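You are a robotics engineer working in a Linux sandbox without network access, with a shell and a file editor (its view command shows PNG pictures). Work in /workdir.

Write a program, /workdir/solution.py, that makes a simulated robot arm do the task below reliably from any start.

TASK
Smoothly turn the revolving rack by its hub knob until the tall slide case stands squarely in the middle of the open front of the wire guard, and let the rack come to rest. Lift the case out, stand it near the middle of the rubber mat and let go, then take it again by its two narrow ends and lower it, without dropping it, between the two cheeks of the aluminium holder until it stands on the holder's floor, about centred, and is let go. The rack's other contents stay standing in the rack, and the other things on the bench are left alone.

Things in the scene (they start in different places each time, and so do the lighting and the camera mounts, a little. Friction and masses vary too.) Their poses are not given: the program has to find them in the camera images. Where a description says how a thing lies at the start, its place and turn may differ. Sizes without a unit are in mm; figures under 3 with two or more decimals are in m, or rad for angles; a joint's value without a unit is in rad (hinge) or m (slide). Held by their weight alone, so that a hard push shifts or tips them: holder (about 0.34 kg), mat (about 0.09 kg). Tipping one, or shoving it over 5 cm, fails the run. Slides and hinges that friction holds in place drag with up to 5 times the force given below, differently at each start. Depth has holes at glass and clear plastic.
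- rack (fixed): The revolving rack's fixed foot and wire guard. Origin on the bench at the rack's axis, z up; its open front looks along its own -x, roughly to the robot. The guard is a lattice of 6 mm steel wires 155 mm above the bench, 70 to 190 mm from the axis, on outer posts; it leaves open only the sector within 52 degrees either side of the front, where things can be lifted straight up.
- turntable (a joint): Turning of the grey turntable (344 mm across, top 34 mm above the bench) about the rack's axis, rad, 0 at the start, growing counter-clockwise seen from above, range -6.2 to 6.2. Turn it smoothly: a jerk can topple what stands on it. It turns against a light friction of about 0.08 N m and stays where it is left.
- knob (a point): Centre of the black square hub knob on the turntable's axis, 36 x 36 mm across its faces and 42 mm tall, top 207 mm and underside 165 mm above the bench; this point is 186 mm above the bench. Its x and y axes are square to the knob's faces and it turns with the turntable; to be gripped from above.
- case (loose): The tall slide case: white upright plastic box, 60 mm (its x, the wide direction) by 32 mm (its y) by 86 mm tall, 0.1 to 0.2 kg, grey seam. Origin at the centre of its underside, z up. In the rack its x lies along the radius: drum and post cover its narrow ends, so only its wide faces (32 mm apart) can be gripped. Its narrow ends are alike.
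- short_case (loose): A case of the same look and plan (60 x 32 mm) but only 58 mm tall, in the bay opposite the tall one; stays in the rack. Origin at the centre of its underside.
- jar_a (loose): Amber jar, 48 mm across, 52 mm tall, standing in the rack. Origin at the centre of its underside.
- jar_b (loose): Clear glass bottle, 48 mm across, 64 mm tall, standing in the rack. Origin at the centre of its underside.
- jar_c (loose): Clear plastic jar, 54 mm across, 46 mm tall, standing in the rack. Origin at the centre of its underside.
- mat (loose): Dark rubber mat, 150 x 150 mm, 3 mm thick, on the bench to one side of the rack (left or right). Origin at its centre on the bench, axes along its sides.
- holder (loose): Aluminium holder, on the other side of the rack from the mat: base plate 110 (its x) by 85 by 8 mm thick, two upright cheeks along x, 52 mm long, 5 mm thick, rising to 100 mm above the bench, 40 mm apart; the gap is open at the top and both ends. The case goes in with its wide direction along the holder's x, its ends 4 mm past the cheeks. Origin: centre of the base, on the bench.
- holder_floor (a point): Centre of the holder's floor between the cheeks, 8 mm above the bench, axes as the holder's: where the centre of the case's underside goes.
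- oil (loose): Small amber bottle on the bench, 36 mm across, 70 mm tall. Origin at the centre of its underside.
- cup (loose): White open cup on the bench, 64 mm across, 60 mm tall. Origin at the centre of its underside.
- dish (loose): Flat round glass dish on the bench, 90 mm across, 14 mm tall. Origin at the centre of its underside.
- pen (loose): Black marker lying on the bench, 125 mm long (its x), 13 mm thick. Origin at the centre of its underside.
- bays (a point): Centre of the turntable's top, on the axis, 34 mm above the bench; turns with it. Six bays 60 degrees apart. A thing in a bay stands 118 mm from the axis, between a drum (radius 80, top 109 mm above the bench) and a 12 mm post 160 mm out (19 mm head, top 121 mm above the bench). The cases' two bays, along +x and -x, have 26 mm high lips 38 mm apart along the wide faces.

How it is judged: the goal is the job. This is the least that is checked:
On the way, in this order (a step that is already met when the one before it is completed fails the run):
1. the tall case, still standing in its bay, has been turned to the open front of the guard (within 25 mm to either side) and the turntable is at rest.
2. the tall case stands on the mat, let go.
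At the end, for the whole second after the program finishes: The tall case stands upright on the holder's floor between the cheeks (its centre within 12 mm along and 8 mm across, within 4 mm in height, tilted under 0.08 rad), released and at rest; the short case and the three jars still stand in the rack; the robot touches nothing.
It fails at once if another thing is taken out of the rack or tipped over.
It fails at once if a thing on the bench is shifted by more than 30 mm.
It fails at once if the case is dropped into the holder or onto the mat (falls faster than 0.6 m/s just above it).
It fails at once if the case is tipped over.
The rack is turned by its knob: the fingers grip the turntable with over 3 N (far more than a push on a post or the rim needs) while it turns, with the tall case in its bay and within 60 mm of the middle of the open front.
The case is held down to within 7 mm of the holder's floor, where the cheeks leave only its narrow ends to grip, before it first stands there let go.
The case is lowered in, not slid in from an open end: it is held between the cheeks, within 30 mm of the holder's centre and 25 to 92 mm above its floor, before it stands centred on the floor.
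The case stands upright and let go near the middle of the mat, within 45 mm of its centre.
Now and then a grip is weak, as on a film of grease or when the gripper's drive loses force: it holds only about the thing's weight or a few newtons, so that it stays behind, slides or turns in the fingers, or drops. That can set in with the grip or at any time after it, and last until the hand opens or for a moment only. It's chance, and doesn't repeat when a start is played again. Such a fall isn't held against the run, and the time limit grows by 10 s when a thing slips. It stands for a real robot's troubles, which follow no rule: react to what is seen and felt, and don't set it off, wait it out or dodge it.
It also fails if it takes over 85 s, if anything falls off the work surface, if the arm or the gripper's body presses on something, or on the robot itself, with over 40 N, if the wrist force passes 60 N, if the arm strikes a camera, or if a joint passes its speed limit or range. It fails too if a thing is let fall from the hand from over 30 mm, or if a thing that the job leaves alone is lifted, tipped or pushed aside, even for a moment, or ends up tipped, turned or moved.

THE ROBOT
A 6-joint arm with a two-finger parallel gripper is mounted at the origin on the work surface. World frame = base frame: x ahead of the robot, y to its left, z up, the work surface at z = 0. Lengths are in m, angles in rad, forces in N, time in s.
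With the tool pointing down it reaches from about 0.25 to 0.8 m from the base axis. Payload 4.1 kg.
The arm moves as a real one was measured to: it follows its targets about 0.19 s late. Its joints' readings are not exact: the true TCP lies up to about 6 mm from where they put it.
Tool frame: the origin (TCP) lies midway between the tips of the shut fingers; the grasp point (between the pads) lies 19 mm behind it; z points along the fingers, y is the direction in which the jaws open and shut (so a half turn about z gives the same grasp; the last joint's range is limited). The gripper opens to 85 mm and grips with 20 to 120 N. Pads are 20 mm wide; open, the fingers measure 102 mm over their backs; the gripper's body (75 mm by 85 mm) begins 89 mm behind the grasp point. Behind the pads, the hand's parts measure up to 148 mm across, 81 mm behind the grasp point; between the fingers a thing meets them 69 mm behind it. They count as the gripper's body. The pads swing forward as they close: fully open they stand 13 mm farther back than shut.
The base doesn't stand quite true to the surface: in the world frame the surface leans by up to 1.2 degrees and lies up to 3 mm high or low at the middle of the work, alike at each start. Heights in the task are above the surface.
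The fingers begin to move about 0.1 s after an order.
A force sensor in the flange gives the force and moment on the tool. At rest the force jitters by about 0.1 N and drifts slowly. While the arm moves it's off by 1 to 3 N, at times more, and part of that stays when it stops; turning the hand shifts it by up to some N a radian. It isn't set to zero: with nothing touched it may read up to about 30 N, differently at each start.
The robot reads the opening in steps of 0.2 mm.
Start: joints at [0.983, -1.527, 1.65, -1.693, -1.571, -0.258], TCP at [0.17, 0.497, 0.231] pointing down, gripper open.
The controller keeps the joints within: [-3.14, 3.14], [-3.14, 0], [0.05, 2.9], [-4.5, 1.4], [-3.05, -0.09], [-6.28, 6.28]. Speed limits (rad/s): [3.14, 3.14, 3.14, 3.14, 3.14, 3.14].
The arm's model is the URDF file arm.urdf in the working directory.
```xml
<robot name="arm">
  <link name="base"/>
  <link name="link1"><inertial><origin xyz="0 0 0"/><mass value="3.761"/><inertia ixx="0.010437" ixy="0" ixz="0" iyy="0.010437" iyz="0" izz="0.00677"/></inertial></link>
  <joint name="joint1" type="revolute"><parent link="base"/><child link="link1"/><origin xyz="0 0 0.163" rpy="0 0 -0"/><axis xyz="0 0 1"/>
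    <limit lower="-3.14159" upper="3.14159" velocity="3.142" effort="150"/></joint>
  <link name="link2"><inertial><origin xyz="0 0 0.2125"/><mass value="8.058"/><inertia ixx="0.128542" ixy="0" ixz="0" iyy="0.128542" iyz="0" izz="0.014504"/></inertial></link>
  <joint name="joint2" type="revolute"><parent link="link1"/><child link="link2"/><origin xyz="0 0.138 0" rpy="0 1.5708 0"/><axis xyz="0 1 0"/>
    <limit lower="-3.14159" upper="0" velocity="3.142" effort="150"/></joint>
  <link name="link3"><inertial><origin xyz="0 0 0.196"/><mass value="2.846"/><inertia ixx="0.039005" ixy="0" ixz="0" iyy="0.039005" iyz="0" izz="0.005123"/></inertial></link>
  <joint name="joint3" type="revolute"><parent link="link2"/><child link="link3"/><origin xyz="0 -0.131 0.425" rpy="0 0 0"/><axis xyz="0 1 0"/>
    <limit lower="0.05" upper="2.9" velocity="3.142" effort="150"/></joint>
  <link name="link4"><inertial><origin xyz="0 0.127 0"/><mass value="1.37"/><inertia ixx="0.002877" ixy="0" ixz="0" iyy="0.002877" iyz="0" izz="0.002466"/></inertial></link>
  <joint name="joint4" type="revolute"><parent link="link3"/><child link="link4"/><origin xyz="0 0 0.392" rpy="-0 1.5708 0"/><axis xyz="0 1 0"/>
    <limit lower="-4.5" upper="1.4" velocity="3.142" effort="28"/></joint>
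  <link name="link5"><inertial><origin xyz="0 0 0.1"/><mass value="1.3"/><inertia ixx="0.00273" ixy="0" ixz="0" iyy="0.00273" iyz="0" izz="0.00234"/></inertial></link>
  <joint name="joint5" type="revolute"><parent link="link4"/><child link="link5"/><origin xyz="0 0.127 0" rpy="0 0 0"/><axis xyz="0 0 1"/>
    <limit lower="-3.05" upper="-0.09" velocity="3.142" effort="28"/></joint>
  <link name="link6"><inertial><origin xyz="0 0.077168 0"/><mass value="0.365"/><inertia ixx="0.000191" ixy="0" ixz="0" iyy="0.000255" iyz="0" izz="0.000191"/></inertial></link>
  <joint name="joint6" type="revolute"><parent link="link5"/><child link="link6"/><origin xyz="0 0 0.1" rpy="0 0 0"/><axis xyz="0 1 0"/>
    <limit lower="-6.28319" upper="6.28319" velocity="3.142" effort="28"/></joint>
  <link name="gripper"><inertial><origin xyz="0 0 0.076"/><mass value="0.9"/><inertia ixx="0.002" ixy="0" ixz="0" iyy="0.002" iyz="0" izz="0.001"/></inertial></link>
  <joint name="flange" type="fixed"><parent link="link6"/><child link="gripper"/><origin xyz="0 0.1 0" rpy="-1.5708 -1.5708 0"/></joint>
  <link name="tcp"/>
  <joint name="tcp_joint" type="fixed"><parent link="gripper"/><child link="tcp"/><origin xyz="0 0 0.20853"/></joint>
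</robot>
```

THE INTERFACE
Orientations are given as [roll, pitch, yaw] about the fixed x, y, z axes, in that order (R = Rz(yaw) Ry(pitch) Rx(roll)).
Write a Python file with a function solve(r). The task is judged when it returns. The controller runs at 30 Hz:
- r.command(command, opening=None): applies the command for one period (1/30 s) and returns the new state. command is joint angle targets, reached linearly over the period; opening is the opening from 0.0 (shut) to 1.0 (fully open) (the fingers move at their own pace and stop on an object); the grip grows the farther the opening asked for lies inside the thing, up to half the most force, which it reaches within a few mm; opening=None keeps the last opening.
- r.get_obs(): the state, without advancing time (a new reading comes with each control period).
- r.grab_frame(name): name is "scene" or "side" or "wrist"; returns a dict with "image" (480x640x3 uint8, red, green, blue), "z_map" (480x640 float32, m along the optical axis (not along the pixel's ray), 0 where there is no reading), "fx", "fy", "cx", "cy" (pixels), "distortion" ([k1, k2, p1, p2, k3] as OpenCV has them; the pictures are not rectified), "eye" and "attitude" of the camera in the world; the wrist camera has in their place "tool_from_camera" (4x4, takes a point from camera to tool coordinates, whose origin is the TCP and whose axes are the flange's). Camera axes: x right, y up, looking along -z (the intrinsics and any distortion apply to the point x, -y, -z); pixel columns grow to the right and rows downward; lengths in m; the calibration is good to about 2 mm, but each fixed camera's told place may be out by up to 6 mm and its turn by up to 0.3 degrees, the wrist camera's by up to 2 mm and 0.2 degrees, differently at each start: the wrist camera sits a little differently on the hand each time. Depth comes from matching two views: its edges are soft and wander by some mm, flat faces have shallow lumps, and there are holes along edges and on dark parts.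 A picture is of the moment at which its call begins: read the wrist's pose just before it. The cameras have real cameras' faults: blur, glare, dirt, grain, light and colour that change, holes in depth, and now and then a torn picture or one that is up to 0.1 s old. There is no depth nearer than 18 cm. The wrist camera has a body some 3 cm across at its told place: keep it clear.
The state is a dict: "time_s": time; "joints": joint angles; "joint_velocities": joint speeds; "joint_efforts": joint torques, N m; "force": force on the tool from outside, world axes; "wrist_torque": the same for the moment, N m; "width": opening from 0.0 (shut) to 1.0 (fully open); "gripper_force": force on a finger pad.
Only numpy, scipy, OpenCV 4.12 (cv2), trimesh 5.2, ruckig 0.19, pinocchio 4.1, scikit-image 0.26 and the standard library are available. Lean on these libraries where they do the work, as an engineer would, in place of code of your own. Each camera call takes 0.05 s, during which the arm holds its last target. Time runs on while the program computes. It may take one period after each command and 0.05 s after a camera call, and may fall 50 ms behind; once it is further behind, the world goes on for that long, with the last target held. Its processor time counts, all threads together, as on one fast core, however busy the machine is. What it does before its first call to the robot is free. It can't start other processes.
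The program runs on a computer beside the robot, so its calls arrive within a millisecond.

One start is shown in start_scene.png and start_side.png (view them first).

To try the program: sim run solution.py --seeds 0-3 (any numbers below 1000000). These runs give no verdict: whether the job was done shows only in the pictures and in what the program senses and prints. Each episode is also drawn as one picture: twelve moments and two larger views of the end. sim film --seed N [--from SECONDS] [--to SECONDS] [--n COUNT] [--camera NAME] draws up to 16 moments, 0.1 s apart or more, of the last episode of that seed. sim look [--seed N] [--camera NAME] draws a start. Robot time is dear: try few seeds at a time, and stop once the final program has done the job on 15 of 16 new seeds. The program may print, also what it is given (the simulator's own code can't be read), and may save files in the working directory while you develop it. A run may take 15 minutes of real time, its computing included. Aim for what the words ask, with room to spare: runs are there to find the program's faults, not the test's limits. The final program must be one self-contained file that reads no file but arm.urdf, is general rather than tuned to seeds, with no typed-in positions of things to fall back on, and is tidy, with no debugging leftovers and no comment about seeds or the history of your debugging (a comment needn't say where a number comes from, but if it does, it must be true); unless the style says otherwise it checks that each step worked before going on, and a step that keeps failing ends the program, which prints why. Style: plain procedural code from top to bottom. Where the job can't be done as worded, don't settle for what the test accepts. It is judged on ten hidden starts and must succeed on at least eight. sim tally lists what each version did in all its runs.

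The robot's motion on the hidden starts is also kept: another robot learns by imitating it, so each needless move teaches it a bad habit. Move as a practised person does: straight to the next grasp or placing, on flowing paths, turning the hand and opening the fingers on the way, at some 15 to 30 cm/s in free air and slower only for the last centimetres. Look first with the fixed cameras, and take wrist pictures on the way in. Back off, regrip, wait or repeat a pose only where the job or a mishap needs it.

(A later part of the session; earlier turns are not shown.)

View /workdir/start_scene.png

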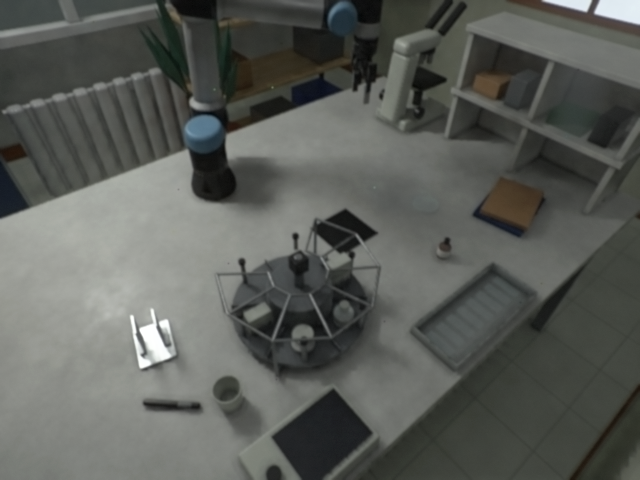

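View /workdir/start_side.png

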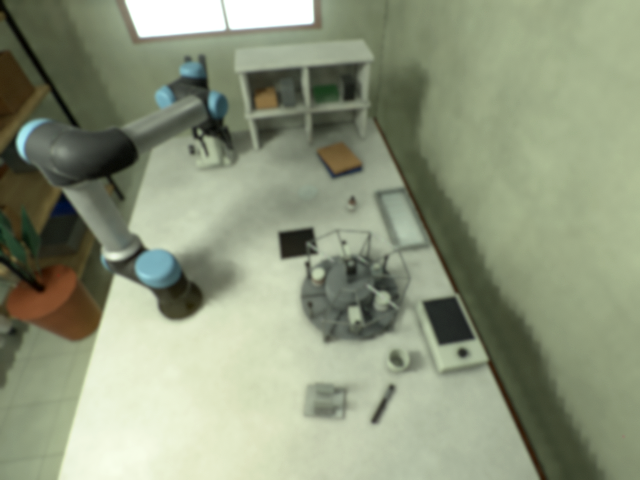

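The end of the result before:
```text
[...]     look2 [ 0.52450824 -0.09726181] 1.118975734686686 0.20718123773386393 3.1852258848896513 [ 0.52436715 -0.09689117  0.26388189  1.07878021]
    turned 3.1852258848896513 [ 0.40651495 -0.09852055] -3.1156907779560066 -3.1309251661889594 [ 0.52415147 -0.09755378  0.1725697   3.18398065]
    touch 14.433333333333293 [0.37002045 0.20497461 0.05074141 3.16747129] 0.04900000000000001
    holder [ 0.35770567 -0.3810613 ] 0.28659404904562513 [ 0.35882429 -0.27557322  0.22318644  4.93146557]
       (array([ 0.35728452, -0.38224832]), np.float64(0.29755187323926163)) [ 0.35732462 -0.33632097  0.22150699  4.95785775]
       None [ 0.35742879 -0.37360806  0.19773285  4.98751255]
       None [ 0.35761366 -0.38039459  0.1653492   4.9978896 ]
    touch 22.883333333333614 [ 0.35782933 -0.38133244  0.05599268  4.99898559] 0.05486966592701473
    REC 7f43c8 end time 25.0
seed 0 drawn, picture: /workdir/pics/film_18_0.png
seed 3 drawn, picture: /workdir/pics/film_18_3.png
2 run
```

View /workdir/pics/film_18_0.png

```bash
cd /workdir; python show.py 10e3e2; cp /tmp/w.png /tmp/w0.png; python show.py 7f43c8; python tr.py 10e3e2 3.5 28 5; echo; python tr.py 7f43c8 3.5 25 5
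```

View /tmp/w0.png

View /tmp/w.png

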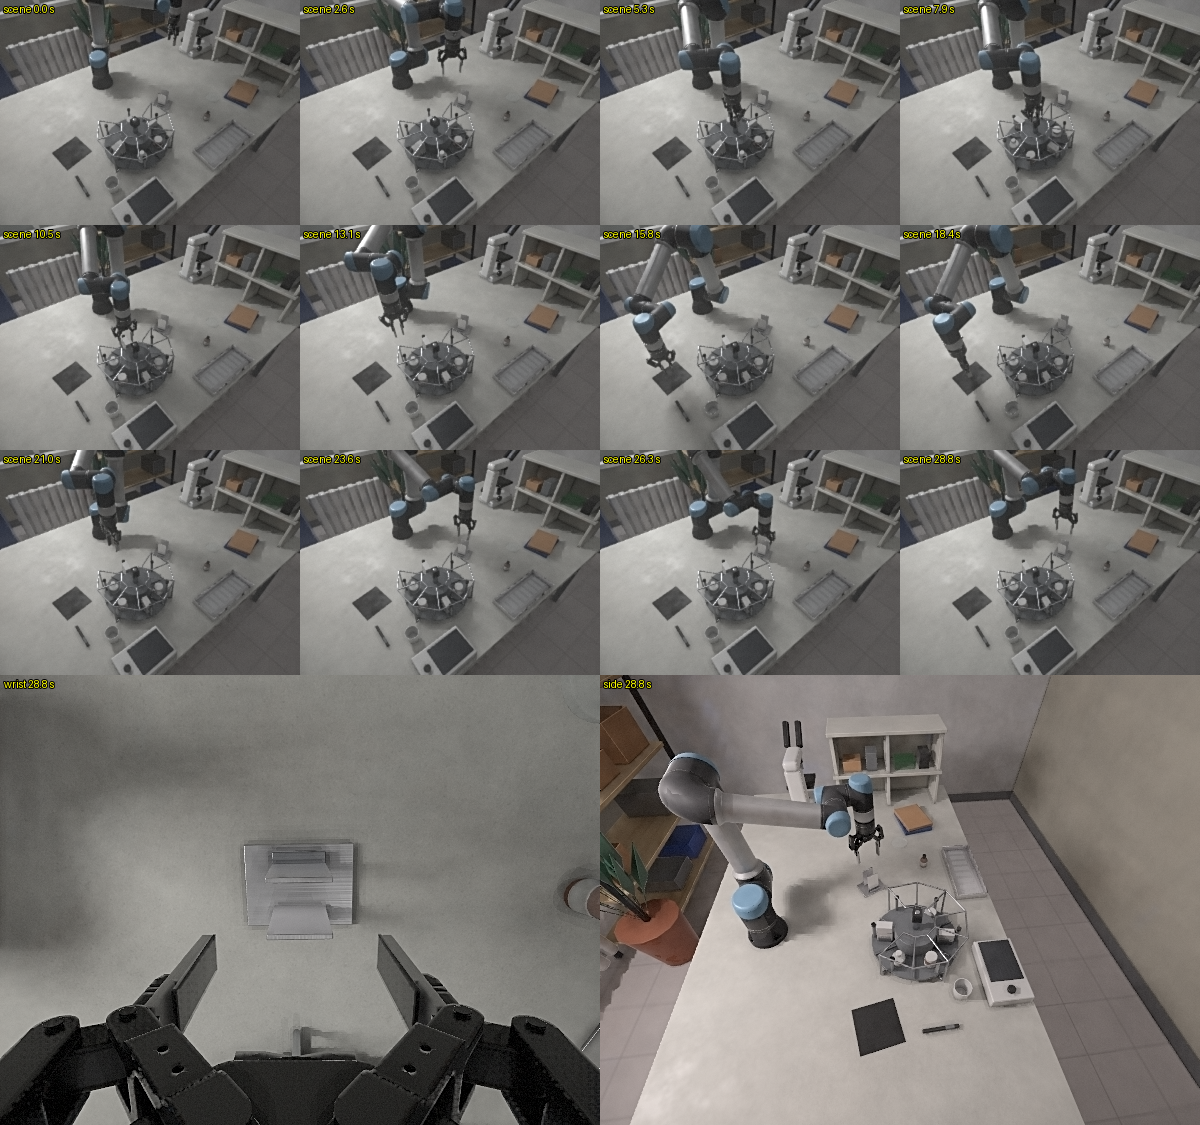

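```text
3.61 [ 583.  -115.   309.2] [ 573.9 -101.   307.5] y-1.35 op85 w85.1 g0 [  5.8  -6.4 -16.8] [-0.37 -0.11 -0.06]
3.83 [ 585.6 -116.6  306.4] [ 582.3 -113.8  308.8] y-1.40 op85 w85.1 g0 [  5.6  -6.5 -14.7] [-0.27 -0.07 -0.05]
3.99 [ 588.7 -117.6  292.3] [ 585.7 -116.3  305.1] y-1.40 op85 w85.1 g0 [  5.   -5.1 -13.5] [-0.24 -0.04 -0.05]
4.16 [ 588.8 -117.1  266.4] [ 588.2 -117.4  291.2] y-1.39 op85 w85.1 g0 [  5.8  -7.2 -14.1] [-0.24 -0.06 -0.04]
4.33 [ 588.9 -116.5  236.9] [ 589.  -117.2  267. ] y-1.39 op85 w85.1 g0 [  4.5  -6.  -14.8] [-0.26 -0.01 -0.07]
4.54 [ 589.4 -115.8  200.1] [ 589.4 -116.6  232.8] y-1.39 op60 w76.7 g0 [  6.   -5.1 -14.6] [-0.23 -0.04 -0.05]
4.71 [ 589.8 -115.5  182. ] [ 589.6 -116.   203.5] y-1.41 op60 w60.0 g0 [  5.5  -6.7 -14.1] [-0.25 -0.04 -0.04]
4.88 [ 589.8 -115.4  176.5] [ 589.7 -115.6  185.1] y-1.42 op60 w60.0 g0 [  5.2  -6.7 -15.4] [-0.25 -0.   -0.07]
5.04 [ 589.8 -115.4  176.4] [ 589.7 -115.4  178.1] y-1.43 op60 w60.0 g0 [  5.   -6.8 -14.8] [-0.24 -0.02 -0.05]
5.21 [ 589.8 -115.4  176.4] [ 589.8 -115.4  176.7] y-1.43 op33 w56.5 g0 [  5.   -6.7 -14.6] [-0.27 -0.02 -0.05]
5.38 [ 589.8 -115.4  176.4] [ 590.8 -115.3  177.1] y-1.43 op33 w34.2 g44 [ 13.   -4.6 -11.8] [ 0.22 -1.71  0.12]
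5.54 [ 589.8 -115.4  176.4] [ 590.8 -115.3  177.1] y-1.43 op33 w33.9 g47 [ 15.2  -5.5 -10.3] [ 0.14 -2.26 -0.11]
5.71 [ 589.8 -115.4  176.4] [ 590.8 -115.3  177.1] y-1.43 op33 w33.9 g47 [15.2 -5.3 -9.8] [ 0.14 -2.24 -0.12]
5.88 [ 589.8 -115.4  176.4] [ 590.8 -115.3  177.1] y-1.43 op33 w33.9 g47 [15.1 -5.6 -9.8] [ 0.14 -2.25 -0.06]
6.04 [ 589.8 -115.4  176.4] [ 590.8 -115.3  177.1] y-1.44 op33 w33.9 g48 [ 15.2  -5.4 -10.1] [ 0.1  -2.23  0.12]
6.21 [ 589.8 -115.4  176.4] [ 590.8 -115.3  177.1] y-1.48 op33 w33.9 g48 [ 15.1  -5.9 -10.7] [ 0.11 -2.29  0.12]
6.38 [ 589.8 -115.4  176.4] [ 590.8 -115.3  177.1] y-1.58 op33 w33.9 g48 [ 15.4  -5.4 -11. ] [ 0.16 -2.35  0.14]
6.54 [ 589.8 -115.4  176.4] [ 590.8 -115.3  177.1] y-1.71 op33 w33.9 g48 [ 13.3  -6.1 -10.9] [ 0.19 -2.43  0.13]
6.71 [ 589.8 -115.4  176.4] [ 590.8 -115.3  177.1] y-1.85 op33 w33.9 g48 [ 13.7  -5.2 -11.1] [ 0.26 -2.56  0.14]
6.88 [ 589.8 -115.4  176.4] [ 590.9 -115.3  177.1] y-2.00 op33 w33.9 g48 [ 12.2  -5.3 -11. ] [ 0.29 -2.69  0.13]
7.04 [ 589.8 -115.4  176.4] [ 590.9 -115.3  177.1] y-2.15 op33 w33.9 g48 [ 11.4  -5.6 -11.5] [ 0.25 -2.85  0.13]
7.21 [ 589.8 -115.4  176.4] [ 591.  -115.3  177.1] y-2.30 op33 w33.9 g48 [ 10.8  -4.4 -12.4] [ 0.27 -3.01  0.13]
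7.38 [ 589.8 -115.4  176.4] [ 591.  -115.3  177.1] y-2.45 op33 w33.9 g48 [ 11.1  -4.2 -12.5] [ 0.18 -3.15  0.13]
7.54 [ 589.8 -115.4  176.4] [ 591.  -115.3  177.1] y-2.60 op33 w33.9 g48 [ 10.4  -2.4 -13.1] [ 0.14 -3.29  0.14]
7.71 [ 589.8 -115.4  176.4] [ 591.1 -115.4  177.1] y-2.75 op33 w33.9 g48 [  9.4  -2.2 -13.7] [ 0.05 -3.42  0.12]
7.88 [ 589.8 -115.4  176.4] [ 591.1 -115.4  177.1] y-2.90 op33 w33.9 g48 [  9.7  -1.4 -13.2] [-0.07 -3.51  0.12]
8.04 [ 589.8 -115.4  176.4] [ 591.1 -115.5  177.1] y-3.05 op33 w33.9 g48 [  9.3  -0.5 -13.8] [-0.14 -3.59  0.11]
8.21 [ 589.8 -115.4  176.4] [ 591.1 -115.5  177.1] y3.10 op33 w33.9 g47 [  8.2  -0.3 -12.9] [-0.26 -3.57  0.05]
8.38 [ 589.8 -115.4  176.4] [ 591.1 -115.5  177.1] y3.01 op33 w33.9 g47 [  8.9  -0.5 -14.2] [-0.31 -3.59  0.05]
8.54 [ 589.8 -115.4  176.4] [ 591.1 -115.6  177.1] y2.97 op33 w33.9 g47 [  9.5   0.7 -13.7] [-0.28 -3.59  0.05]
8.71 [ 589.8 -115.4  176.4] [ 591.1 -115.6  177.1] y2.96 op33 w33.9 g47 [  9.2   0.2 -13.7] [-0.31 -3.57  0.06]
8.93 [ 589.8 -115.4  176.4] [ 591.1 -115.6  177.1] y2.96 op60 w33.9 g47 [  9.1   0.5 -13.5] [-0.31 -3.58  0.04]
9.09 [ 589.8 -115.4  176.4] [ 589.8 -115.4  176.3] y2.96 op60 w47.4 g0 [ -5.5   1.4 -14.7] [ 0.12  0.16 -0.03]
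9.26 [ 588.9 -115.3  176.4] [ 589.8 -115.4  176.4] y2.96 op60 w60.0 g0 [ -5.3   1.1 -14.7] [ 0.12  0.13 -0.05]
9.43 [ 575.3 -113.   176.4] [ 587.5 -115.   176.3] y2.96 op60 w60.0 g0 [ -4.4   1.2 -14.6] [ 0.1   0.05 -0.05]
9.59 [ 541.7 -107.4  176.4] [ 572.9 -112.7  176.4] y2.96 op60 w60.0 g0 [ -2.7   1.1 -14.1] [ 0.12  0.   -0.05]
9.76 [ 502.6 -100.8  176.3] [ 541.8 -107.6  176.8] y2.96 op60 w60.0 g0 [ -3.7   1.2 -14.6] [ 0.11  0.06 -0.05]
9.93 [478.5 -96.6 168.6] [ 506.4 -101.7  176.3] y2.97 op60 w60.0 g0 [ -4.7   1.7 -14.5] [ 0.11  0.18 -0.04]
10.09 [473.5 -95.2 142.4] [483.4 -97.6 166.9] y2.97 op60 w60.0 g0 [ -4.8   2.  -13.1] [ 0.15  0.22 -0.04]
10.26 [473.6 -94.5 108. ] [475.8 -95.8 142. ] y2.97 op60 w60.0 g0 [ -6.1   1.5 -14.5] [ 0.11  0.16 -0.05]
10.43 [473.6 -94.   85.4] [474.3 -94.8 110.8] y2.97 op60 w60.0 g0 [ -4.1   1.7 -14.6] [ 0.14  0.13 -0.04]
10.59 [473.6 -93.9  80.5] [473.7 -94.2  89.4] y2.97 op60 w60.0 g0 [ -4.2   1.8 -14.6] [ 0.12  0.11 -0.04]
10.76 [473.6 -93.9  80.5] [473.6 -94.   82.2] y2.97 op29 w60.0 g0 [ -5.3   1.1 -14. ] [ 0.11  0.11 -0.04]
10.93 [473.6 -93.9  80.5] [473.6 -93.9  80.8] y2.97 op29 w46.7 g0 [ -4.9   1.7 -14.4] [ 0.12  0.12 -0.05]
11.09 [473.6 -93.9  80.5] [473.9 -94.1  80.9] y2.97 op29 w30.0 g53 [-6.   2.1 -8.1] [ 0.27  0.45 -0.04]
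11.26 [473.6 -93.9  80.5] [473.9 -94.1  80.9] y2.97 op29 w30.0 g53 [-6.   1.4 -8.8] [ 0.23  0.36 -0.02]
11.47 [473.6 -94.   81.2] [473.7 -94.   80.5] y2.97 op29 w31.7 g7 [ -4.8   1.3 -14.1] [ 0.08  0.11 -0.04]
11.64 [473.6 -94.2  95.2] [473.5 -94.   82.8] y2.97 op29 w31.7 g7 [ -5.3   1.1 -14.9] [ 0.08  0.14 -0.04]
11.81 [473.5 -94.9 128.6] [473.5 -94.3  97.2] y2.97 op29 w31.7 g5 [ -4.9   1.2 -16.4] [ 0.12  0.1  -0.05]
11.97 [473.4 -95.8 172.3] [473.9 -95.1 128.6] y2.97 op29 w29.3 g0 [ -4.5   0.3 -16. ] [ 0.1   0.14 -0.04]
12.14 [473.3 -96.6 208.1] [474.2 -96.2 169.2] y2.97 op29 w29.0 g0 [ -4.    1.  -15.5] [ 0.12  0.11 -0.03]
12.31 [473.  -98.5 224.4] [474.  -96.9 203.3] y2.97 op29 w29.0 g0 [ -4.4   1.8 -14.1] [ 0.15  0.09 -0.04]
12.47 [ 470.2 -113.8  226.1] [ 473.  -100.2  220.7] y2.97 op29 w29.0 g0 [ -4.5   2.5 -13.7] [ 0.2   0.08 -0.03]
12.69 [ 461.6 -161.1  225.1] [ 469.2 -120.4  225.4] y2.97 op29 w29.0 g0 [ -4.8   3.6 -14.7] [ 0.39  0.07 -0.05]
12.86 [ 453.5 -205.4  224.2] [ 462.6 -159.2  225.1] y2.97 op29 w29.0 g0 [ -5.1   1.5 -15. ] [ 0.13  0.1  -0.04]
13.03 [ 445.4 -249.6  223.3] [ 454.8 -202.8  224.3] y2.97 op29 w29.0 g0 [ -4.6   0.5 -14.7] [ 0.13  0.14 -0.04]
13.19 [ 437.3 -293.9  222.3] [ 446.7 -246.9  223.4] y2.97 op29 w29.0 g0 [ -4.2   2.2 -14.2] [ 0.12  0.11 -0.04]
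13.36 [ 429.3 -338.1  221.4] [ 438.7 -291.1  222.6] y2.97 op29 w29.0 g0 [ -3.8   1.7 -14.9] [ 0.12  0.12 -0.05]
13.53 [ 421.5 -380.7  220.5] [ 430.6 -335.4  221.7] y2.97 op29 w29.0 g0 [ -5.1   2.7 -14.9] [ 0.12  0.12 -0.04]
13.74 [ 415.4 -414.2  215.5] [ 421.5 -383.6  220.4] y2.97 op29 w29.0 g0 [ -4.8   2.  -14. ] [ 0.12  0.09 -0.04]
13.91 [ 414.5 -419.   194. ] [ 416.6 -409.   213.8] y2.97 op29 w29.0 g0 [ -5.3   0.4 -13.5] [-0.    0.15 -0.05]
14.07 [ 414.6 -418.2  154.4] [ 415.1 -417.4  192.3] y2.97 op29 w29.0 g0 [ -4.3   1.6 -12.9] [ 0.07  0.13 -0.06]
14.24 [ 414.7 -417.3  109.5] [ 415.1 -418.6  155.2] y2.97 op29 w29.0 g0 [ -4.7   1.1 -14.2] [ 0.09  0.12 -0.03]
14.41 [ 414.8 -416.5   71. ] [ 415.1 -418.   112.3] y2.97 op29 w29.0 g0 [ -3.6   1.  -14.7] [ 0.11  0.1  -0.04]
14.57 [ 414.9 -416.1   50.9] [ 415.  -417.    75.5] y2.97 op29 w29.0 g0 [ -4.4   1.2 -14.8] [ 0.12  0.11 -0.04]
14.74 [ 414.9 -416.    47.4] [ 414.8 -416.2   55. ] y2.97 op29 w29.0 g0 [ -4.8   1.1 -15.4] [ 0.12  0.12 -0.05]
14.91 [ 414.9 -416.    47.3] [ 414.8 -416.    48.8] y2.97 op29 w29.0 g0 [ -4.7   1.1 -14.8] [ 0.11  0.11 -0.03]
15.07 [ 414.9 -416.    45.1] [ 414.9 -416.    47.1] y2.97 op29 w29.0 g0 [ -4.8   1.3 -13.9] [ 0.1   0.12 -0.05]
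15.24 [ 414.9 -416.    42.9] [ 414.9 -416.    45.2] y2.97 op29 w29.0 g0 [ -4.4   1.5 -14.2] [ 0.1   0.13 -0.06]
15.41 [ 414.9 -415.9   40.6] [ 414.9 -416.    43. ] y2.97 op29 w29.0 g0 [ -4.8   0.8 -14.2] [ 0.1   0.12 -0.04]
15.57 [ 414.9 -415.9   38.4] [ 414.9 -415.9   40.8] y2.97 op29 w29.0 g0 [ -4.8   0.6 -14.1] [ 0.08  0.13 -0.04]
15.74 [ 414.9 -415.8   37.4] [ 414.9 -415.9   38.6] y2.97 op29 w29.0 g0 [ -3.7   1.6 -14.4] [ 0.12  0.11 -0.04]
15.91 [ 414.9 -415.8   37.4] [ 414.9 -415.8   37.6] y2.97 op29 w29.0 g0 [ -4.8   2.3 -14.7] [ 0.13  0.11 -0.05]
16.12 [ 414.9 -415.8   37.5] [ 414.9 -415.8   37.4] y2.97 op85 w29.0 g0 [ -4.3   2.  -14.9] [ 0.14  0.11 -0.06]
16.29 [ 414.9 -415.8   37.5] [ 414.9 -415.8   37.5] y2.97 op85 w47.4 g0 [ -4.8   2.  -14.5] [ 0.15  0.12 -0.04]
16.46 [ 414.9 -415.8   37.5] [ 414.9 -415.8   37.5] y2.97 op85 w72.3 g0 [ -4.6   1.8 -14.3] [ 0.14  0.12 -0.05]
16.68 [ 414.9 -415.8   37.5] [ 414.9 -415.8   37.5] y2.97 op85 w85.1 g0 [ -4.6   2.  -14.4] [ 0.14  0.13 -0.04]
16.84 [ 414.9 -415.8   37.5] [ 414.9 -415.8   37.5] y2.94 op85 w85.1 g0 [ -3.9   2.  -14.5] [ 0.13  0.1  -0.04]
17.01 [ 414.9 -415.8   37.5] [ 414.9 -415.8   37.5] y2.82 op85 w85.1 g0 [ -4.3   1.5 -13.9] [ 0.12  0.08 -0.03]
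17.18 [ 414.9 -415.8   37.5] [ 414.9 -415.8   37.5] y2.59 op85 w85.1 g0 [ -4.2   4.6 -14.1] [ 0.16  0.05 -0.06]
17.34 [ 414.9 -415.8   37.5] [ 414.9 -415.8   37.5] y2.31 op85 w85.1 g0 [ -2.8   5.6 -15. ] [ 0.2   0.   -0.07]
17.51 [ 414.9 -415.8   37.5] [ 414.9 -415.8   37.5] y2.01 op85 w85.1 g0 [ -1.1   7.4 -15.5] [ 0.21 -0.09 -0.07]
17.68 [ 414.9 -415.8   37.5] [ 414.9 -415.8   37.5] y1.73 op85 w85.1 g0 [  0.    9.5 -14.4] [ 0.22 -0.14 -0.09]
17.84 [ 414.9 -415.8   37.5] [ 414.9 -415.8   37.5] y1.52 op85 w85.1 g0 [  2.5   9.8 -14.1] [ 0.21 -0.19 -0.1 ]
18.01 [ 414.9 -415.8   37.5] [ 414.9 -415.8   37.5] y1.43 op85 w85.1 g0 [  3.3   9.  -13.7] [ 0.17 -0.23 -0.1 ]
18.23 [ 414.9 -415.8   37.5] [ 414.9 -415.8   37.5] y1.40 op57 w85.1 g0 [  3.5   8.7 -14.1] [ 0.21 -0.22 -0.09]
18.39 [ 414.9 -415.8   37.5] [ 414.9 -415.8   37.5] y1.40 op57 w66.6 g0 [  3.6   8.5 -14.3] [ 0.17 -0.24 -0.09]
18.56 [ 414.9 -415.8   37.5] [ 414.9 -415.8   37.5] y1.40 op57 w57.0 g0 [  3.4   8.7 -14.1] [ 0.18 -0.22 -0.09]
18.73 [ 414.9 -415.8   37.5] [ 414.9 -415.8   37.5] y1.40 op57 w57.0 g0 [  3.5   9.  -14.1] [ 0.18 -0.23 -0.09]
18.94 [ 414.9 -416.    44.4] [ 414.8 -415.8   38. ] y1.40 op57 w57.0 g0 [  4.1   8.4 -14.5] [ 0.18 -0.23 -0.09]
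19.11 [ 414.8 -416.5   70. ] [ 414.8 -415.9   46.3] y1.40 op57 w57.0 g0 [  3.3   9.2 -15.3] [ 0.21 -0.24 -0.1 ]
19.27 [ 414.7 -417.4  111.7] [ 414.8 -416.6   71.1] y1.40 op57 w57.0 g0 [  2.6   9.1 -16. ] [ 0.18 -0.22 -0.09]
19.44 [ 414.6 -418.3  156.6] [ 415.  -417.9  110.1] y1.40 op57 w57.0 g0 [  3.1   9.4 -15.7] [ 0.19 -0.24 -0.09]
19.61 [ 414.5 -417.4  195.4] [ 415.1 -418.9  153.5] y1.40 op57 w57.0 g0 [  3.9  10.  -15.4] [ 0.2  -0.23 -0.1 ]
19.77 [ 414.8 -402.4  216.1] [ 415.  -416.4  190.7] y1.40 op57 w57.0 g0 [  3.3   8.3 -14. ] [ 0.1  -0.22 -0.1 ]
19.94 [ 415.6 -367.4  220.4] [ 415.1 -400.5  211.9] y1.42 op57 w57.0 g0 [  2.6   7.8 -14.3] [ 0.08 -0.2  -0.1 ]
20.11 [ 416.6 -322.9  221.4] [ 416.  -367.3  219.2] y1.45 op57 w57.0 g0 [  3.7   6.8 -14.3] [ 0.13 -0.2  -0.1 ]
20.27 [ 417.6 -277.9  222.3] [ 417.2 -324.9  221.4] y1.50 op57 w57.0 g0 [  3.1   7.3 -14.8] [ 0.16 -0.2  -0.08]
20.44 [ 418.6 -232.9  223.2] [ 418.3 -280.3  222.5] y1.54 op57 w57.0 g0 [  2.4   9.6 -13.9] [ 0.19 -0.19 -0.08]
20.61 [ 419.7 -187.9  224.1] [ 419.4 -235.4  223.4] y1.59 op57 w57.0 g0 [  2.8   8.7 -15.4] [ 0.21 -0.18 -0.07]
20.77 [ 420.7 -142.9  225. ] [ 420.5 -190.4  224.3] y1.63 op57 w57.0 g0 [  0.7   8.  -14.6] [ 0.22 -0.19 -0.09]
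20.94 [421.7 -98.  226. ] [ 421.5 -145.5  225.2] y1.68 op57 w57.0 g0 [  0.7   7.3 -14.7] [ 0.22 -0.18 -0.08]
21.11 [422.7 -53.  226.9] [ 422.6 -100.5  226. ] y1.73 op57 w57.0 g0 [  2.    8.5 -13.7] [ 0.22 -0.14 -0.08]
21.27 [423.7  -8.  227.8] [423.7 -55.6 227. ] y1.77 op57 w57.0 g0 [  0.6   9.4 -14.4] [ 0.24 -0.13 -0.08]
21.44 [424.8  37.  228.7] [424.7 -10.7 227.8] y1.82 op57 w57.0 g0 [ -1.1   8.5 -14.3] [ 0.25 -0.11 -0.08]
21.61 [425.8  82.  229.7] [425.7  34.2 228.7] y1.87 op57 w57.0 g0 [ -0.6   8.7 -15. ] [ 0.22 -0.1  -0.08]
21.77 [426.8 126.9 230.6] [426.7  79.1 229.7] y1.91 op57 w57.0 g0 [ -0.2   8.8 -14.8] [ 0.22 -0.11 -0.07]
21.99 [428.6 179.9 228.3] [427.7 133.1 230.7] y1.97 op57 w57.0 g0 [ -1.    6.5 -13.8] [ 0.14 -0.08 -0.06]
22.21 [432.1 204.1 202.2] [430.  181.4 223.5] y2.01 op57 w57.0 g0 [ -1.2   8.4 -14.7] [ 0.35 -0.05 -0.07]
22.43 [432.9 207.1 171.9] [432.5 202.7 193.2] y2.03 op57 w57.0 g0 [ -0.6   8.6 -15.2] [ 0.3  -0.1  -0.07]
22.59 [432.9 207.2 165.6] [432.8 206.4 174.3] y2.03 op57 w57.0 g0 [ -2.    7.7 -14.3] [ 0.25 -0.05 -0.08]
22.81 [432.9 207.2 165.6] [432.8 207.2 166.5] y2.03 op57 w57.0 g0 [ -1.3   8.1 -14.5] [ 0.26 -0.1  -0.09]
23.02 [432.9 207.3 165.3] [432.9 207.2 165.7] y2.03 op57 w57.0 g0 [ -1.    8.1 -14. ] [ 0.23 -0.08 -0.08]
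23.19 [432.9 207.4 160.3] [432.9 207.3 164.8] y2.03 op57 w57.0 g0 [ -1.8   8.  -14. ] [ 0.26 -0.05 -0.09]
23.36 [432.9 207.6 148.3] [433.  207.4 159.5] y2.03 op57 w57.0 g0 [ -1.2   8.  -13.9] [ 0.24 -0.07 -0.08]
23.52 [433.  207.9 132.4] [433.1 207.6 148.2] y2.03 op57 w57.0 g0 [ -1.1   8.2 -14.4] [ 0.24 -0.07 -0.07]
23.69 [433.  208.3 116.2] [433.1 207.9 133.1] y2.03 op57 w57.0 g0 [ -3.1   7.  -13.3] [ 0.24 -0.05 -0.06]
23.86 [433.1 208.6 100. ] [433.2 208.3 117.1] y2.03 op57 w57.0 g0 [ -1.    7.7 -14.5] [ 0.23 -0.07 -0.07]
24.02 [433.1 208.9  83.9] [433.2 208.6 101. ] y2.03 op57 w57.0 g0 [ -1.1   8.5 -14.8] [ 0.24 -0.08 -0.07]
24.19 [433.1 209.2  70.7] [433.2 208.9  85.1] y2.03 op57 w57.0 g0 [ -1.4   7.4 -14.2] [ 0.22 -0.07 -0.07]
24.36 [433.2 209.3  64.5] [433.1 209.1  72.4] y2.03 op57 w57.0 g0 [ -1.3   7.7 -14.2] [ 0.22 -0.09 -0.08]
24.52 [433.2 209.3  63.6] [433.1 209.3  65.8] y2.03 op57 w57.0 g0 [ -2.    7.9 -14.3] [ 0.25 -0.05 -0.08]
24.69 [433.2 209.3  63. ] [433.1 209.3  64. ] y2.03 op57 w57.0 g0 [ -1.9   8.5 -14. ] [ 0.27 -0.05 -0.08]
24.86 [433.2 209.4  60.8] [433.2 209.4  62.9] y2.03 op57 w57.0 g0 [ -1.2   8.3 -14.1] [ 0.26 -0.05 -0.11]
25.02 [433.2 209.4  58.6] [433.2 209.4  60.9] y2.03 op57 w57.0 g0 [ -1.1   7.6 -14.6] [ 0.24 -0.08 -0.07]
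25.19 [433.2 209.5  56.4] [433.2 209.4  58.7] y2.03 op57 w57.0 g0 [ -1.3   7.9 -14.8] [ 0.26 -0.07 -0.08]
25.36 [433.2 209.5  54.1] [433.2 209.5  56.5] y2.03 op57 w57.0 g0 [ -1.3   7.9 -14.6] [ 0.25 -0.08 -0.07]
25.52 [433.2 209.5  53.6] [433.2 209.5  54.5] y2.03 op57 w57.0 g0 [ -1.2   7.7 -14.2] [ 0.25 -0.07 -0.08]
25.69 [433.2 209.5  53.6] [433.2 209.5  53.7] y2.03 op57 w57.0 g0 [ -1.4   7.7 -13.5] [ 0.22 -0.08 -0.08]
25.86 [433.2 209.5  53.7] [433.2 209.5  53.7] y2.03 op85 w60.5 g0 [ -1.5   7.9 -13.4] [ 0.23 -0.07 -0.07]
26.02 [433.2 209.5  53.7] [433.2 209.5  53.7] y2.03 op85 w84.3 g0 [ -1.6   7.8 -13.3] [ 0.24 -0.06 -0.07]
26.19 [433.2 209.5  53.9] [433.2 209.5  53.7] y2.03 op85 w85.1 g0 [ -1.5   7.8 -13.8] [ 0.24 -0.06 -0.08]
26.36 [433.2 209.3  62.8] [433.1 209.5  54.7] y2.03 op85 w85.1 g0 [ -1.3   7.1 -14.6] [ 0.22 -0.08 -0.07]
26.52 [433.1 208.8  91.2] [433.  209.3  64.9] y2.03 op85 w85.1 g0 [ -1.3   8.7 -16.2] [ 0.26 -0.09 -0.1 ]
26.69 [433.  207.9 131.4] [433.3 208.8  91.7] y2.03 op85 w85.1 g0 [ -1.5   8.7 -15.6] [ 0.23 -0.09 -0.07]
26.86 [432.9 207.3 164.1] [433.8 208.1 128.6] y2.03 op85 w85.1 g0 [ -2.9   7.8 -14.9] [ 0.23 -0.07 -0.06]
27.02 [432.9 207.  177.6] [433.6 207.5 159.5] y2.03 op85 w85.1 g0 [ -0.8   7.2 -14.3] [ 0.25 -0.09 -0.08]
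27.19 [432.9 207.  178.6] [433.2 207.1 174.3] y2.03 op85 w85.1 g0 [ -1.9   7.9 -13.8] [ 0.25 -0.07 -0.07]
27.36 [432.9 207.  178.6] [432.9 207.  177.8] y2.03 op85 w85.1 g0 [ -1.1   7.7 -15.4] [ 0.22 -0.09 -0.08]

3.62 [ 520.5 -100.7  307.7] [517.7 -97.9 311.7] y1.05 op85 w85.1 g0 [ 4.   0.  -0.3] [-0.07 -0.06 -0.02]
3.78 [ 521.9 -101.3  290.5] [ 520.4 -100.4  306.3] y1.07 op85 w85.1 g0 [ 4.4 -0.6  1.7] [-0.06 -0.06 -0.02]
3.95 [ 522.1 -100.9  262.5] [ 521.8 -101.2  289.6] y1.08 op85 w85.1 g0 [4.7 0.4 1.2] [-0.04 -0.05 -0.03]
4.17 [ 522.4 -100.3  229.2] [ 522.4 -100.8  255.1] y1.08 op60 w85.1 g0 [ 4.9  0.2 -0.5] [-0.04 -0.05 -0.04]
4.33 [ 522.9 -100.2  195.7] [ 522.9 -100.6  227.5] y1.08 op60 w71.8 g0 [ 3.4 -2.1 -0.5] [-0.07 -0.02 -0.03]
4.50 [ 523.2 -100.   179.9] [ 523.1 -100.3  199.3] y1.11 op60 w60.0 g0 [ 3.7 -0.2  0. ] [-0.06 -0.05 -0.03]
4.67 [ 523.2 -100.   176.2] [ 523.1 -100.1  182.9] y1.12 op60 w60.0 g0 [ 4.3  0.2 -0.1] [-0.06 -0.03 -0.02]
4.83 [ 523.2 -100.   176.2] [ 523.2 -100.   177.5] y1.12 op60 w60.0 g0 [3.9 0.8 0.4] [-0.04 -0.04 -0.03]
5.00 [ 523.2 -100.   176.2] [ 523.2 -100.   176.4] y1.12 op33 w51.6 g0 [ 3.6  0.2 -0.1] [-0.04 -0.03 -0.01]
5.17 [ 523.2 -100.   176.2] [ 523.2 -100.   176.7] y1.12 op33 w33.9 g48 [1.2 1.1 7.3] [ 0.3   0.88 -0.01]
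5.33 [ 523.2 -100.   176.2] [ 523.3 -100.   176.7] y1.12 op33 w33.9 g48 [1.5 1.3 7.5] [ 0.29  0.9  -0.  ]
5.50 [ 523.2 -100.   176.2] [ 523.2 -100.   176.7] y1.12 op33 w33.9 g48 [1.  1.1 7.2] [ 0.29  0.9  -0.01]
5.67 [ 523.2 -100.   176.2] [ 523.2 -100.   176.7] y1.12 op33 w33.9 g49 [1.  1.1 8. ] [ 0.3   0.92 -0.09]
5.83 [ 523.2 -100.   176.2] [ 523.2 -100.   176.7] y1.14 op33 w33.9 g49 [1.8 0.9 7.7] [ 0.36  0.92 -0.29]
6.00 [ 523.2 -100.   176.2] [ 523.2 -100.   176.7] y1.19 op33 w33.9 g49 [0.2 1.6 7.7] [ 0.4   0.98 -0.31]
6.17 [ 523.2 -100.   176.2] [ 523.2 -100.   176.7] y1.29 op33 w33.9 g49 [0.4 1.4 9. ] [ 0.42  1.1  -0.3 ]
6.33 [ 523.2 -100.   176.2] [ 523.2 -100.   176.7] y1.43 op33 w33.9 g49 [-0.6  1.9  7.8] [ 0.47  1.25 -0.29]
6.50 [ 523.2 -100.   176.2] [ 523.1 -100.   176.7] y1.58 op33 w33.9 g49 [-1.3  2.4  9.1] [ 0.49  1.41 -0.3 ]
6.67 [ 523.2 -100.   176.2] [ 523.1 -100.   176.7] y1.72 op33 w33.9 g49 [-1.5  2.5  9.7] [ 0.49  1.6  -0.29]
6.83 [ 523.2 -100.   176.2] [ 523.1 -100.   176.7] y1.87 op33 w33.9 g49 [-3.9  2.2  9.2] [ 0.47  1.75 -0.27]
7.00 [ 523.2 -100.   176.2] [ 523.  -100.   176.7] y2.02 op33 w33.9 g49 [-3.2  1.7 10.2] [ 0.47  1.9  -0.27]
7.17 [ 523.2 -100.   176.2] [ 523.  -100.   176.7] y2.17 op33 w33.9 g49 [-4.4  1.6  9.5] [ 0.42  2.04 -0.28]
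7.33 [ 523.2 -100.   176.2] [ 522.9 -100.   176.7] y2.32 op33 w33.9 g49 [-6.2  1.3 10.5] [ 0.37  2.19 -0.25]
7.50 [ 523.2 -100.   176.2] [ 522.9 -100.1  176.7] y2.47 op33 w33.9 g49 [-4.7  1.2 10.1] [ 0.3   2.3  -0.27]
7.67 [ 523.2 -100.   176.2] [ 522.9 -100.1  176.7] y2.62 op33 w33.9 g49 [-6.2  1.2 11. ] [ 0.23  2.4  -0.25]
7.83 [ 523.2 -100.   176.2] [ 522.9 -100.1  176.7] y2.77 op33 w33.9 g49 [-6.1  0.1 10. ] [ 0.11  2.47 -0.24]
8.00 [ 523.2 -100.   176.2] [ 522.8 -100.2  176.7] y2.92 op33 w33.9 g49 [-7.7  0.2 10.1] [ 0.01  2.52 -0.23]
8.17 [ 523.2 -100.   176.2] [ 522.8 -100.2  176.7] y3.05 op33 w33.9 g49 [-7.1 -0.8  9.3] [-0.09  2.52 -0.19]
8.33 [ 523.2 -100.   176.2] [ 522.8 -100.2  176.7] y3.13 op33 w33.9 g49 [-6.8 -1.2  9.9] [-0.13  2.52 -0.19]
8.50 [ 523.2 -100.   176.2] [ 522.8 -100.3  176.7] y-3.11 op33 w33.9 g49 [-7.7 -1.1  9.6] [-0.16  2.52 -0.17]
8.67 [ 523.2 -100.   176.2] [ 522.8 -100.3  176.7] y-3.10 op33 w33.9 g49 [-7.3 -0.8  9.8] [-0.17  2.51 -0.19]
8.88 [ 523.2 -100.   176.2] [ 522.8 -100.3  176.7] y-3.10 op60 w33.9 g49 [-7.6 -0.8  9.4] [-0.16  2.53 -0.19]
9.05 [ 523.2 -100.   176.2] [ 523.2 -100.   176.2] y-3.10 op60 w52.4 g0 [ 1.7  0.1 -0.2] [-0.07 -0.01  0.  ]
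9.22 [ 521.1 -100.   176.2] [ 523.1 -100.   176.2] y-3.10 op60 w60.0 g0 [ 1.7 -0.1 -0.1] [-0.06 -0.03  0.01]
9.38 [ 503.1 -100.2  176.1] [ 519.3 -100.   176.1] y-3.10 op60 w60.0 g0 [ 2.2 -0.6 -0.4] [-0.06 -0.11 -0.01]
9.55 [ 466.3 -100.6  175.8] [ 500.9 -100.4  176.1] y-3.10 op60 w60.0 g0 [ 2.7 -1.2  0.7] [-0.06 -0.13  0.  ]
9.72 [ 428.3 -101.   175. ] [ 467.  -101.   176.3] y-3.11 op60 w60.0 g0 [ 2.4 -1.1  0.3] [-0.07 -0.01  0.01]
9.88 [ 408.2 -101.   163.7] [ 432.5 -101.4  174.6] y-3.11 op60 w60.0 g0 [ 1.9 -1.2  1.7] [-0.06  0.09  0.  ]
10.05 [ 405.5 -100.6  134.3] [ 412.8 -101.3  161.9] y-3.11 op60 w60.0 g0 [ 1.1 -0.1  0.4] [-0.05  0.09  0.  ]
10.22 [ 405.8 -100.1  100.8] [ 407.4 -101.   134.5] y-3.12 op60 w60.0 g0 [ 1.5 -1.1  0.4] [-0.06  0.03  0.01]
10.38 [405.9 -99.8  82. ] [ 406.3 -100.3  104.1] y-3.12 op60 w60.0 g0 [ 1.4  0.1 -0.7] [-0.05  0.01  0.  ]
10.55 [405.9 -99.7  79.2] [405.9 -99.8  85.7] y-3.12 op60 w60.0 g0 [ 1.7 -0.2 -0.3] [-0.05  0.01  0.  ]
10.72 [405.9 -99.7  79.2] [405.9 -99.7  80.4] y-3.12 op29 w60.0 g0 [ 2.1 -1.2 -0.5] [-0.06 -0.   -0.01]
10.88 [405.9 -99.7  79.2] [405.9 -99.7  79.4] y-3.12 op29 w41.8 g0 [ 1.8 -1.   0.4] [-0.07 -0.01  0.01]
11.05 [405.9 -99.7  79.2] [406.2 -99.9  79.6] y-3.12 op29 w30.2 g54 [ 0.1 -0.1  8.4] [0.19 0.52 0.01]
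11.22 [405.9 -99.7  79.2] [406.2 -99.9  79.6] y-3.12 op29 w30.2 g54 [-0.3 -0.2  8. ] [0.21 0.56 0.02]
11.43 [405.9 -99.8  81.6] [406.2 -99.9  79.6] y-3.12 op29 w30.2 g54 [ 0.8 -0.4  6.3] [0.09 0.33 0.01]
11.60 [ 405.8 -100.    99.1] [405.7 -99.7  83.1] y-3.12 op29 w30.0 g53 [ 1.5 -0.8 -2.8] [-0.05  0.01  0.01]
11.77 [ 405.5 -100.6  135.8] [ 405.7 -100.   100.8] y-3.12 op29 w30.0 g53 [ 1.2 -1.3 -2.9] [-0.07 -0.    0.01]
11.93 [ 405.2 -101.3  179.4] [ 405.9 -100.9  135.1] y-3.12 op29 w30.0 g53 [ 3.5  0.  -2. ] [-0.05 -0.01 -0.  ]
12.10 [ 404.9 -101.8  211.8] [ 406.  -101.7  175.6] y-3.12 op29 w30.0 g53 [ 1.3 -0.8 -0.9] [-0.05 -0.02  0.01]
12.27 [404.4 -98.8 224.3] [ 405.5 -101.9  206.8] y-3.12 op29 w30.0 g53 [ 1.7 -0.5 -0.3] [-0.1  -0.02 -0.01]
12.43 [402.1 -79.5 225.5] [404.5 -97.  221. ] y-3.12 op29 w30.0 g49 [ 1.6 -1.4 -1.8] [-0.2  -0.03  0.01]
12.65 [396.  -28.3 226.3] [401.5 -71.6 225. ] y-3.12 op29 w30.0 g49 [ 1.8 -2.9 -1.3] [-0.26 -0.02  0.02]
12.82 [390.6  16.4 226.9] [397.  -30.2 226.1] y-3.12 op29 w30.0 g49 [ 1.3 -1.  -2.2] [-0.06 -0.01 -0.01]
12.98 [385.2  61.1 227.6] [391.8  14.  226.8] y-3.12 op29 w30.0 g49 [ 2.3 -0.4 -1.7] [-0.06 -0.01  0.  ]
13.15 [379.8 105.7 228.2] [386.5  58.5 227.4] y-3.12 op29 w30.0 g49 [ 2.8 -1.2 -2.3] [-0.06 -0.01 -0.  ]
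13.32 [374.5 150.  228.9] [381.1 103.1 228.1] y-3.12 op29 w30.0 g49 [ 0.7 -2.2 -0.6] [-0.06 -0.01  0.  ]
13.53 [369.5 191.4 227.1] [374.6 154.7 228.8] y-3.12 op29 w30.0 g49 [ 1.  -1.6 -3.1] [-0.1   0.01 -0.  ]
13.70 [368.5 201.4 209.8] [370.8 185.1 225.4] y-3.12 op29 w30.0 g49 [ 1.4  0.  -0.7] [0.11 0.01 0.  ]
13.87 [368.7 202.4 173.2] [369.3 198.4 207.7] y-3.12 op29 w30.0 g49 [ 1.2 -0.6 -0.7] [0.05 0.02 0.  ]
14.03 [369.1 203.1 128.4] [369.6 201.9 173.2] y-3.12 op29 w30.0 g49 [-0.   0.3 -0.6] [-0.02  0.02  0.01]
14.20 [369.4 203.7  87.4] [370.  203.1 130.5] y-3.12 op29 w30.0 g49 [ 1.7 -0.2 -2.6] [-0.04 -0.01 -0.  ]
14.37 [369.5 204.1  63.5] [370.  203.7  91.6] y-3.12 op29 w30.0 g49 [ 2.1 -1.1 -1.9] [-0.05 -0.01  0.  ]
14.53 [369.6 204.2  57.8] [369.5 204.   67.7] y-3.12 op29 w30.0 g49 [ 1.1 -0.1 -2. ] [-0.05  0.03  0.  ]
14.70 [369.6 204.2  57.7] [369.5 204.1  59.6] y-3.12 op29 w30.0 g49 [ 0.9  0.1 -1.6] [-0.04  0.02 -0.01]
14.92 [369.6 204.1  58.5] [370.  204.2  58.4] y-3.12 op85 w30.0 g53 [-13.6  -5.3  33.7] [-1.26  4.37  0.04]
15.08 [369.6 204.1  58.5] [369.6 204.2  58.2] y-3.12 op85 w48.4 g0 [ 0.6 -0.9  0.3] [-0.07  0.01 -0.01]
15.25 [369.6 204.1  58.5] [369.6 204.1  58.4] y-3.12 op85 w73.3 g0 [ 1.  -0.6  0.7] [-0.06  0.01  0.01]
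15.47 [369.6 204.1  58.5] [369.6 204.1  58.5] y-3.12 op85 w85.1 g0 [ 1.3 -0.5  0.3] [-0.05  0.01  0.01]
15.63 [369.6 204.1  58.5] [369.6 204.1  58.5] y-3.09 op85 w85.1 g0 [ 2.2 -0.4  1.2] [-0.06 -0.01  0.  ]
15.80 [369.6 204.1  58.5] [369.6 204.1  58.5] y-2.97 op85 w85.1 g0 [ 2.  -1.3  0.7] [-0.08 -0.    0.01]
15.97 [369.6 204.1  58.5] [369.6 204.1  58.5] y-2.74 op85 w85.1 g0 [ 2.1 -2.1  0.2] [-0.06 -0.01  0.01]
16.13 [369.6 204.1  58.5] [369.6 204.1  58.5] y-2.46 op85 w85.1 g0 [ 1.4 -2.1 -0.1] [-0.08  0.01  0.02]
16.30 [369.6 204.1  58.5] [369.6 204.1  58.5] y-2.16 op85 w85.1 g0 [ 2.  -2.4  1.4] [-0.08  0.01  0.02]
16.47 [369.6 204.1  58.5] [369.6 204.1  58.5] y-1.87 op85 w85.1 g0 [ 1.7 -2.4 -0.1] [-0.08 -0.01  0.02]
16.63 [369.6 204.1  58.5] [369.6 204.1  58.5] y-1.67 op85 w85.1 g0 [ 1.4 -2.5  1. ] [-0.07 -0.    0.02]
16.80 [369.6 204.1  58.5] [369.6 204.1  58.5] y-1.57 op85 w85.1 g0 [ 2.3 -2.6 -0.6] [-0.09  0.    0.02]
17.02 [369.6 204.1  58.5] [369.6 204.1  58.5] y-1.55 op57 w85.1 g0 [ 2.2 -2.1  0.7] [-0.09 -0.    0.02]
17.18 [369.6 204.1  58.5] [369.6 204.1  58.5] y-1.55 op57 w66.6 g0 [ 2.7 -2.   0.3] [-0.08 -0.02  0.02]
17.35 [369.6 204.1  58.5] [369.8 204.2  58.9] y-1.54 op57 w58.0 g48 [-1.9 -3.6 14.2] [-0.43  1.84  0.03]
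17.52 [369.6 204.1  58.5] [369.8 204.2  58.9] y-1.54 op57 w58.0 g48 [-2.1 -3.3 14. ] [-0.43  1.8   0.04]
17.73 [369.5 204.   65.4] [369.6 204.1  59.2] y-1.54 op57 w57.8 g48 [ 2.5 -2.  -2.2] [-0.08 -0.01  0.03]
17.90 [369.3 203.6  91. ] [369.2 203.9  67.3] y-1.54 op57 w57.8 g48 [ 1.9 -3.1 -3. ] [-0.09 -0.02  0.02]
18.07 [369.  203.  132.7] [369.4 203.6  92. ] y-1.54 op57 w57.8 g48 [ 2.3 -3.1 -2.5] [-0.07 -0.01  0.02]
18.23 [368.7 202.3 177.3] [369.8 203.1 130.9] y-1.54 op57 w57.8 g48 [ 3.5 -2.8 -1.8] [-0.08 -0.02  0.05]
18.40 [368.3 198.5 212.4] [369.7 202.4 173.6] y-1.54 op57 w57.8 g48 [ 1.9 -2.7 -2.2] [-0.05 -0.02  0.01]
18.57 [367.7 178.9 227.6] [369.1 196.8 207.3] y-1.54 op57 w57.8 g48 [ 3.1 -1.2 -0.6] [ 0.04 -0.01  0.03]
18.73 [366.8 140.7 228.8] [368.3 176.9 223.9] y-1.53 op57 w57.8 g48 [ 3.2 -1.1 -1.5] [ 0.07 -0.01  0.03]
18.90 [365.7  95.8 228.1] [367.5 140.9 227.8] y-1.52 op57 w57.8 g48 [ 3.4 -2.  -1.6] [-0.02 -0.02  0.03]
19.07 [364.5  50.8 227.4] [366.6  97.8 227.9] y-1.50 op57 w57.8 g48 [ 3.4 -2.5 -1.7] [-0.08 -0.02  0.03]
19.23 [363.4   5.8 226.7] [365.6  53.2 227.3] y-1.49 op57 w57.8 g48 [ 2.2 -3.3 -1.8] [-0.1  -0.    0.02]
19.40 [362.3 -39.2 226. ] [364.5   8.4 226.6] y-1.47 op57 w57.8 g48 [ 3.3 -3.6 -2.1] [-0.1  -0.02  0.02]
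19.57 [361.2 -84.1 225.2] [363.4 -36.4 225.9] y-1.45 op57 w57.8 g48 [ 3.3 -1.2 -1.2] [-0.09 -0.01  0.03]
19.73 [ 360.1 -129.1  224.5] [362.3 -81.3 225.2] y-1.43 op57 w57.8 g48 [ 3.  -2.3 -1.2] [-0.09 -0.02  0.03]
19.90 [ 359.  -174.1  223.8] [ 361.2 -126.2  224.6] y-1.41 op57 w57.8 g48 [ 2.5 -2.  -1. ] [-0.09 -0.03  0.04]
20.07 [ 357.8 -219.1  223.1] [ 360.  -171.1  224. ] y-1.39 op57 w57.8 g48 [ 3.4 -2.2 -2.5] [-0.11 -0.02  0.02]
20.23 [ 356.7 -264.1  222.4] [ 358.8 -216.   223.3] y-1.38 op57 w57.8 g48 [ 2.  -2.1 -1.8] [-0.1  -0.02  0.03]
20.40 [ 355.6 -309.   221.7] [ 357.6 -261.   222.7] y-1.36 op57 w57.8 g48 [ 2.2 -2.4 -2.5] [-0.11 -0.03  0.02]
20.62 [ 354.7 -361.1  217.5] [ 356.  -315.1  221.7] y-1.34 op57 w57.8 g48 [ 3.1 -1.3 -1.8] [ 0.06 -0.02  0.02]
20.83 [ 356.  -382.2  190.6] [ 355.4 -362.2  212.6] y-1.31 op57 w57.8 g48 [ 3.3 -3.3 -1. ] [-0.22 -0.    0.02]
21.05 [ 356.5 -383.6  160.6] [ 356.1 -380.6  181.6] y-1.29 op57 w57.8 g48 [ 2.4 -2.9 -3. ] [-0.18 -0.03  0.02]
21.22 [ 356.5 -383.5  154.6] [ 356.4 -382.9  163. ] y-1.29 op57 w57.8 g48 [ 2.9 -2.3 -1.8] [-0.11 -0.03  0.03]
21.43 [ 356.5 -383.5  154.6] [ 356.4 -383.3  155.4] y-1.28 op57 w57.8 g48 [ 3.5 -2.7 -1.6] [-0.1  -0.03  0.04]
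21.65 [ 356.5 -383.5  153.8] [ 356.5 -383.4  154.6] y-1.28 op57 w57.8 g48 [ 3.  -3.2 -1.6] [-0.09 -0.03  0.03]
21.82 [ 356.6 -383.4  147.5] [ 356.5 -383.4  153.1] y-1.28 op57 w57.8 g48 [ 3.3 -2.4 -0.1] [-0.1  -0.03  0.01]
21.98 [ 356.7 -383.2  134.3] [ 356.6 -383.3  146.7] y-1.28 op57 w57.8 g48 [ 2.9 -2.7 -1.3] [-0.09 -0.05  0.02]
22.15 [ 356.8 -382.9  118.2] [ 356.7 -383.2  134.3] y-1.28 op57 w57.8 g48 [ 3.2 -3.4 -1.4] [-0.1  -0.02  0.03]
22.32 [ 356.9 -382.7  102. ] [ 356.8 -382.9  118.8] y-1.28 op57 w57.8 g48 [ 2.3 -2.1 -1.2] [-0.09 -0.03  0.02]
22.48 [ 357.  -382.4   85.8] [ 356.9 -382.7  102.8] y-1.28 op57 w57.8 g48 [ 1.8 -3.  -0.1] [-0.1  -0.03  0.  ]
22.65 [ 357.2 -382.2   69.9] [ 357.1 -382.4   86.6] y-1.28 op57 w57.8 g48 [ 3.2 -3.2 -0.3] [-0.1  -0.02  0.02]
22.82 [ 357.3 -382.    57.9] [ 357.1 -382.1   71.1] y-1.28 op57 w57.8 g48 [ 2.8 -2.7 -1.4] [-0.1  -0.02  0.02]
22.98 [ 357.3 -381.9   53.1] [ 357.2 -381.9   59.5] y-1.28 op57 w57.8 g48 [ 3.8 -2.7 -1.6] [-0.09 -0.03  0.02]
23.15 [ 357.3 -381.9   52.6] [ 357.2 -381.8   54.1] y-1.28 op57 w57.8 g48 [ 3.2 -2.3 -1.8] [-0.09 -0.02  0.01]
23.32 [ 357.3 -381.9   53.6] [ 357.5 -382.3   53.6] y-1.28 op85 w57.8 g49 [ 2.2 -0.1 12.7] [0.55 0.53 0.03]
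23.48 [ 357.3 -381.9   53.6] [ 357.3 -381.9   53.4] y-1.28 op85 w76.2 g0 [ 3.2 -2.2  0.2] [-0.09 -0.02  0.02]
23.65 [ 357.3 -381.9   53.6] [ 357.3 -381.9   53.6] y-1.28 op85 w85.1 g0 [ 3.4 -2.2 -0. ] [-0.09 -0.02  0.01]
23.82 [ 357.3 -382.    57.3] [ 357.3 -381.9   53.8] y-1.28 op85 w85.1 g0 [ 3.2 -2.  -0.2] [-0.1  -0.03  0.03]
23.98 [ 357.1 -382.3   78.1] [ 357.1 -381.9   59.2] y-1.28 op85 w85.1 g0 [ 3.1 -2.8 -0.9] [-0.08 -0.02  0.01]
24.15 [ 356.8 -382.9  114.9] [ 357.1 -382.4   79.5] y-1.28 op85 w85.1 g0 [ 2.  -3.1 -1. ] [-0.1  -0.01  0.  ]
24.32 [ 356.6 -383.4  149.4] [ 357.1 -383.3  113.2] y-1.28 op85 w85.1 g0 [ 3.8 -2.6 -0.3] [-0.08 -0.03  0.02]
24.48 [ 356.4 -383.7  165.8] [ 356.9 -383.9  145.1] y-1.28 op85 w85.1 g0 [ 2.6 -3.1  1. ] [-0.1  -0.01  0.03]
24.65 [ 356.4 -383.7  167.6] [ 356.7 -383.9  162.2] y-1.28 op85 w85.1 g0 [ 3.7 -2.6  0.3] [-0.09 -0.02  0.02]
24.82 [ 356.4 -383.7  167.6] [ 356.5 -383.8  166.7] y-1.28 op85 w85.1 g0 [ 2.8 -2.6 -0.3] [-0.08 -0.02  0.02]
```

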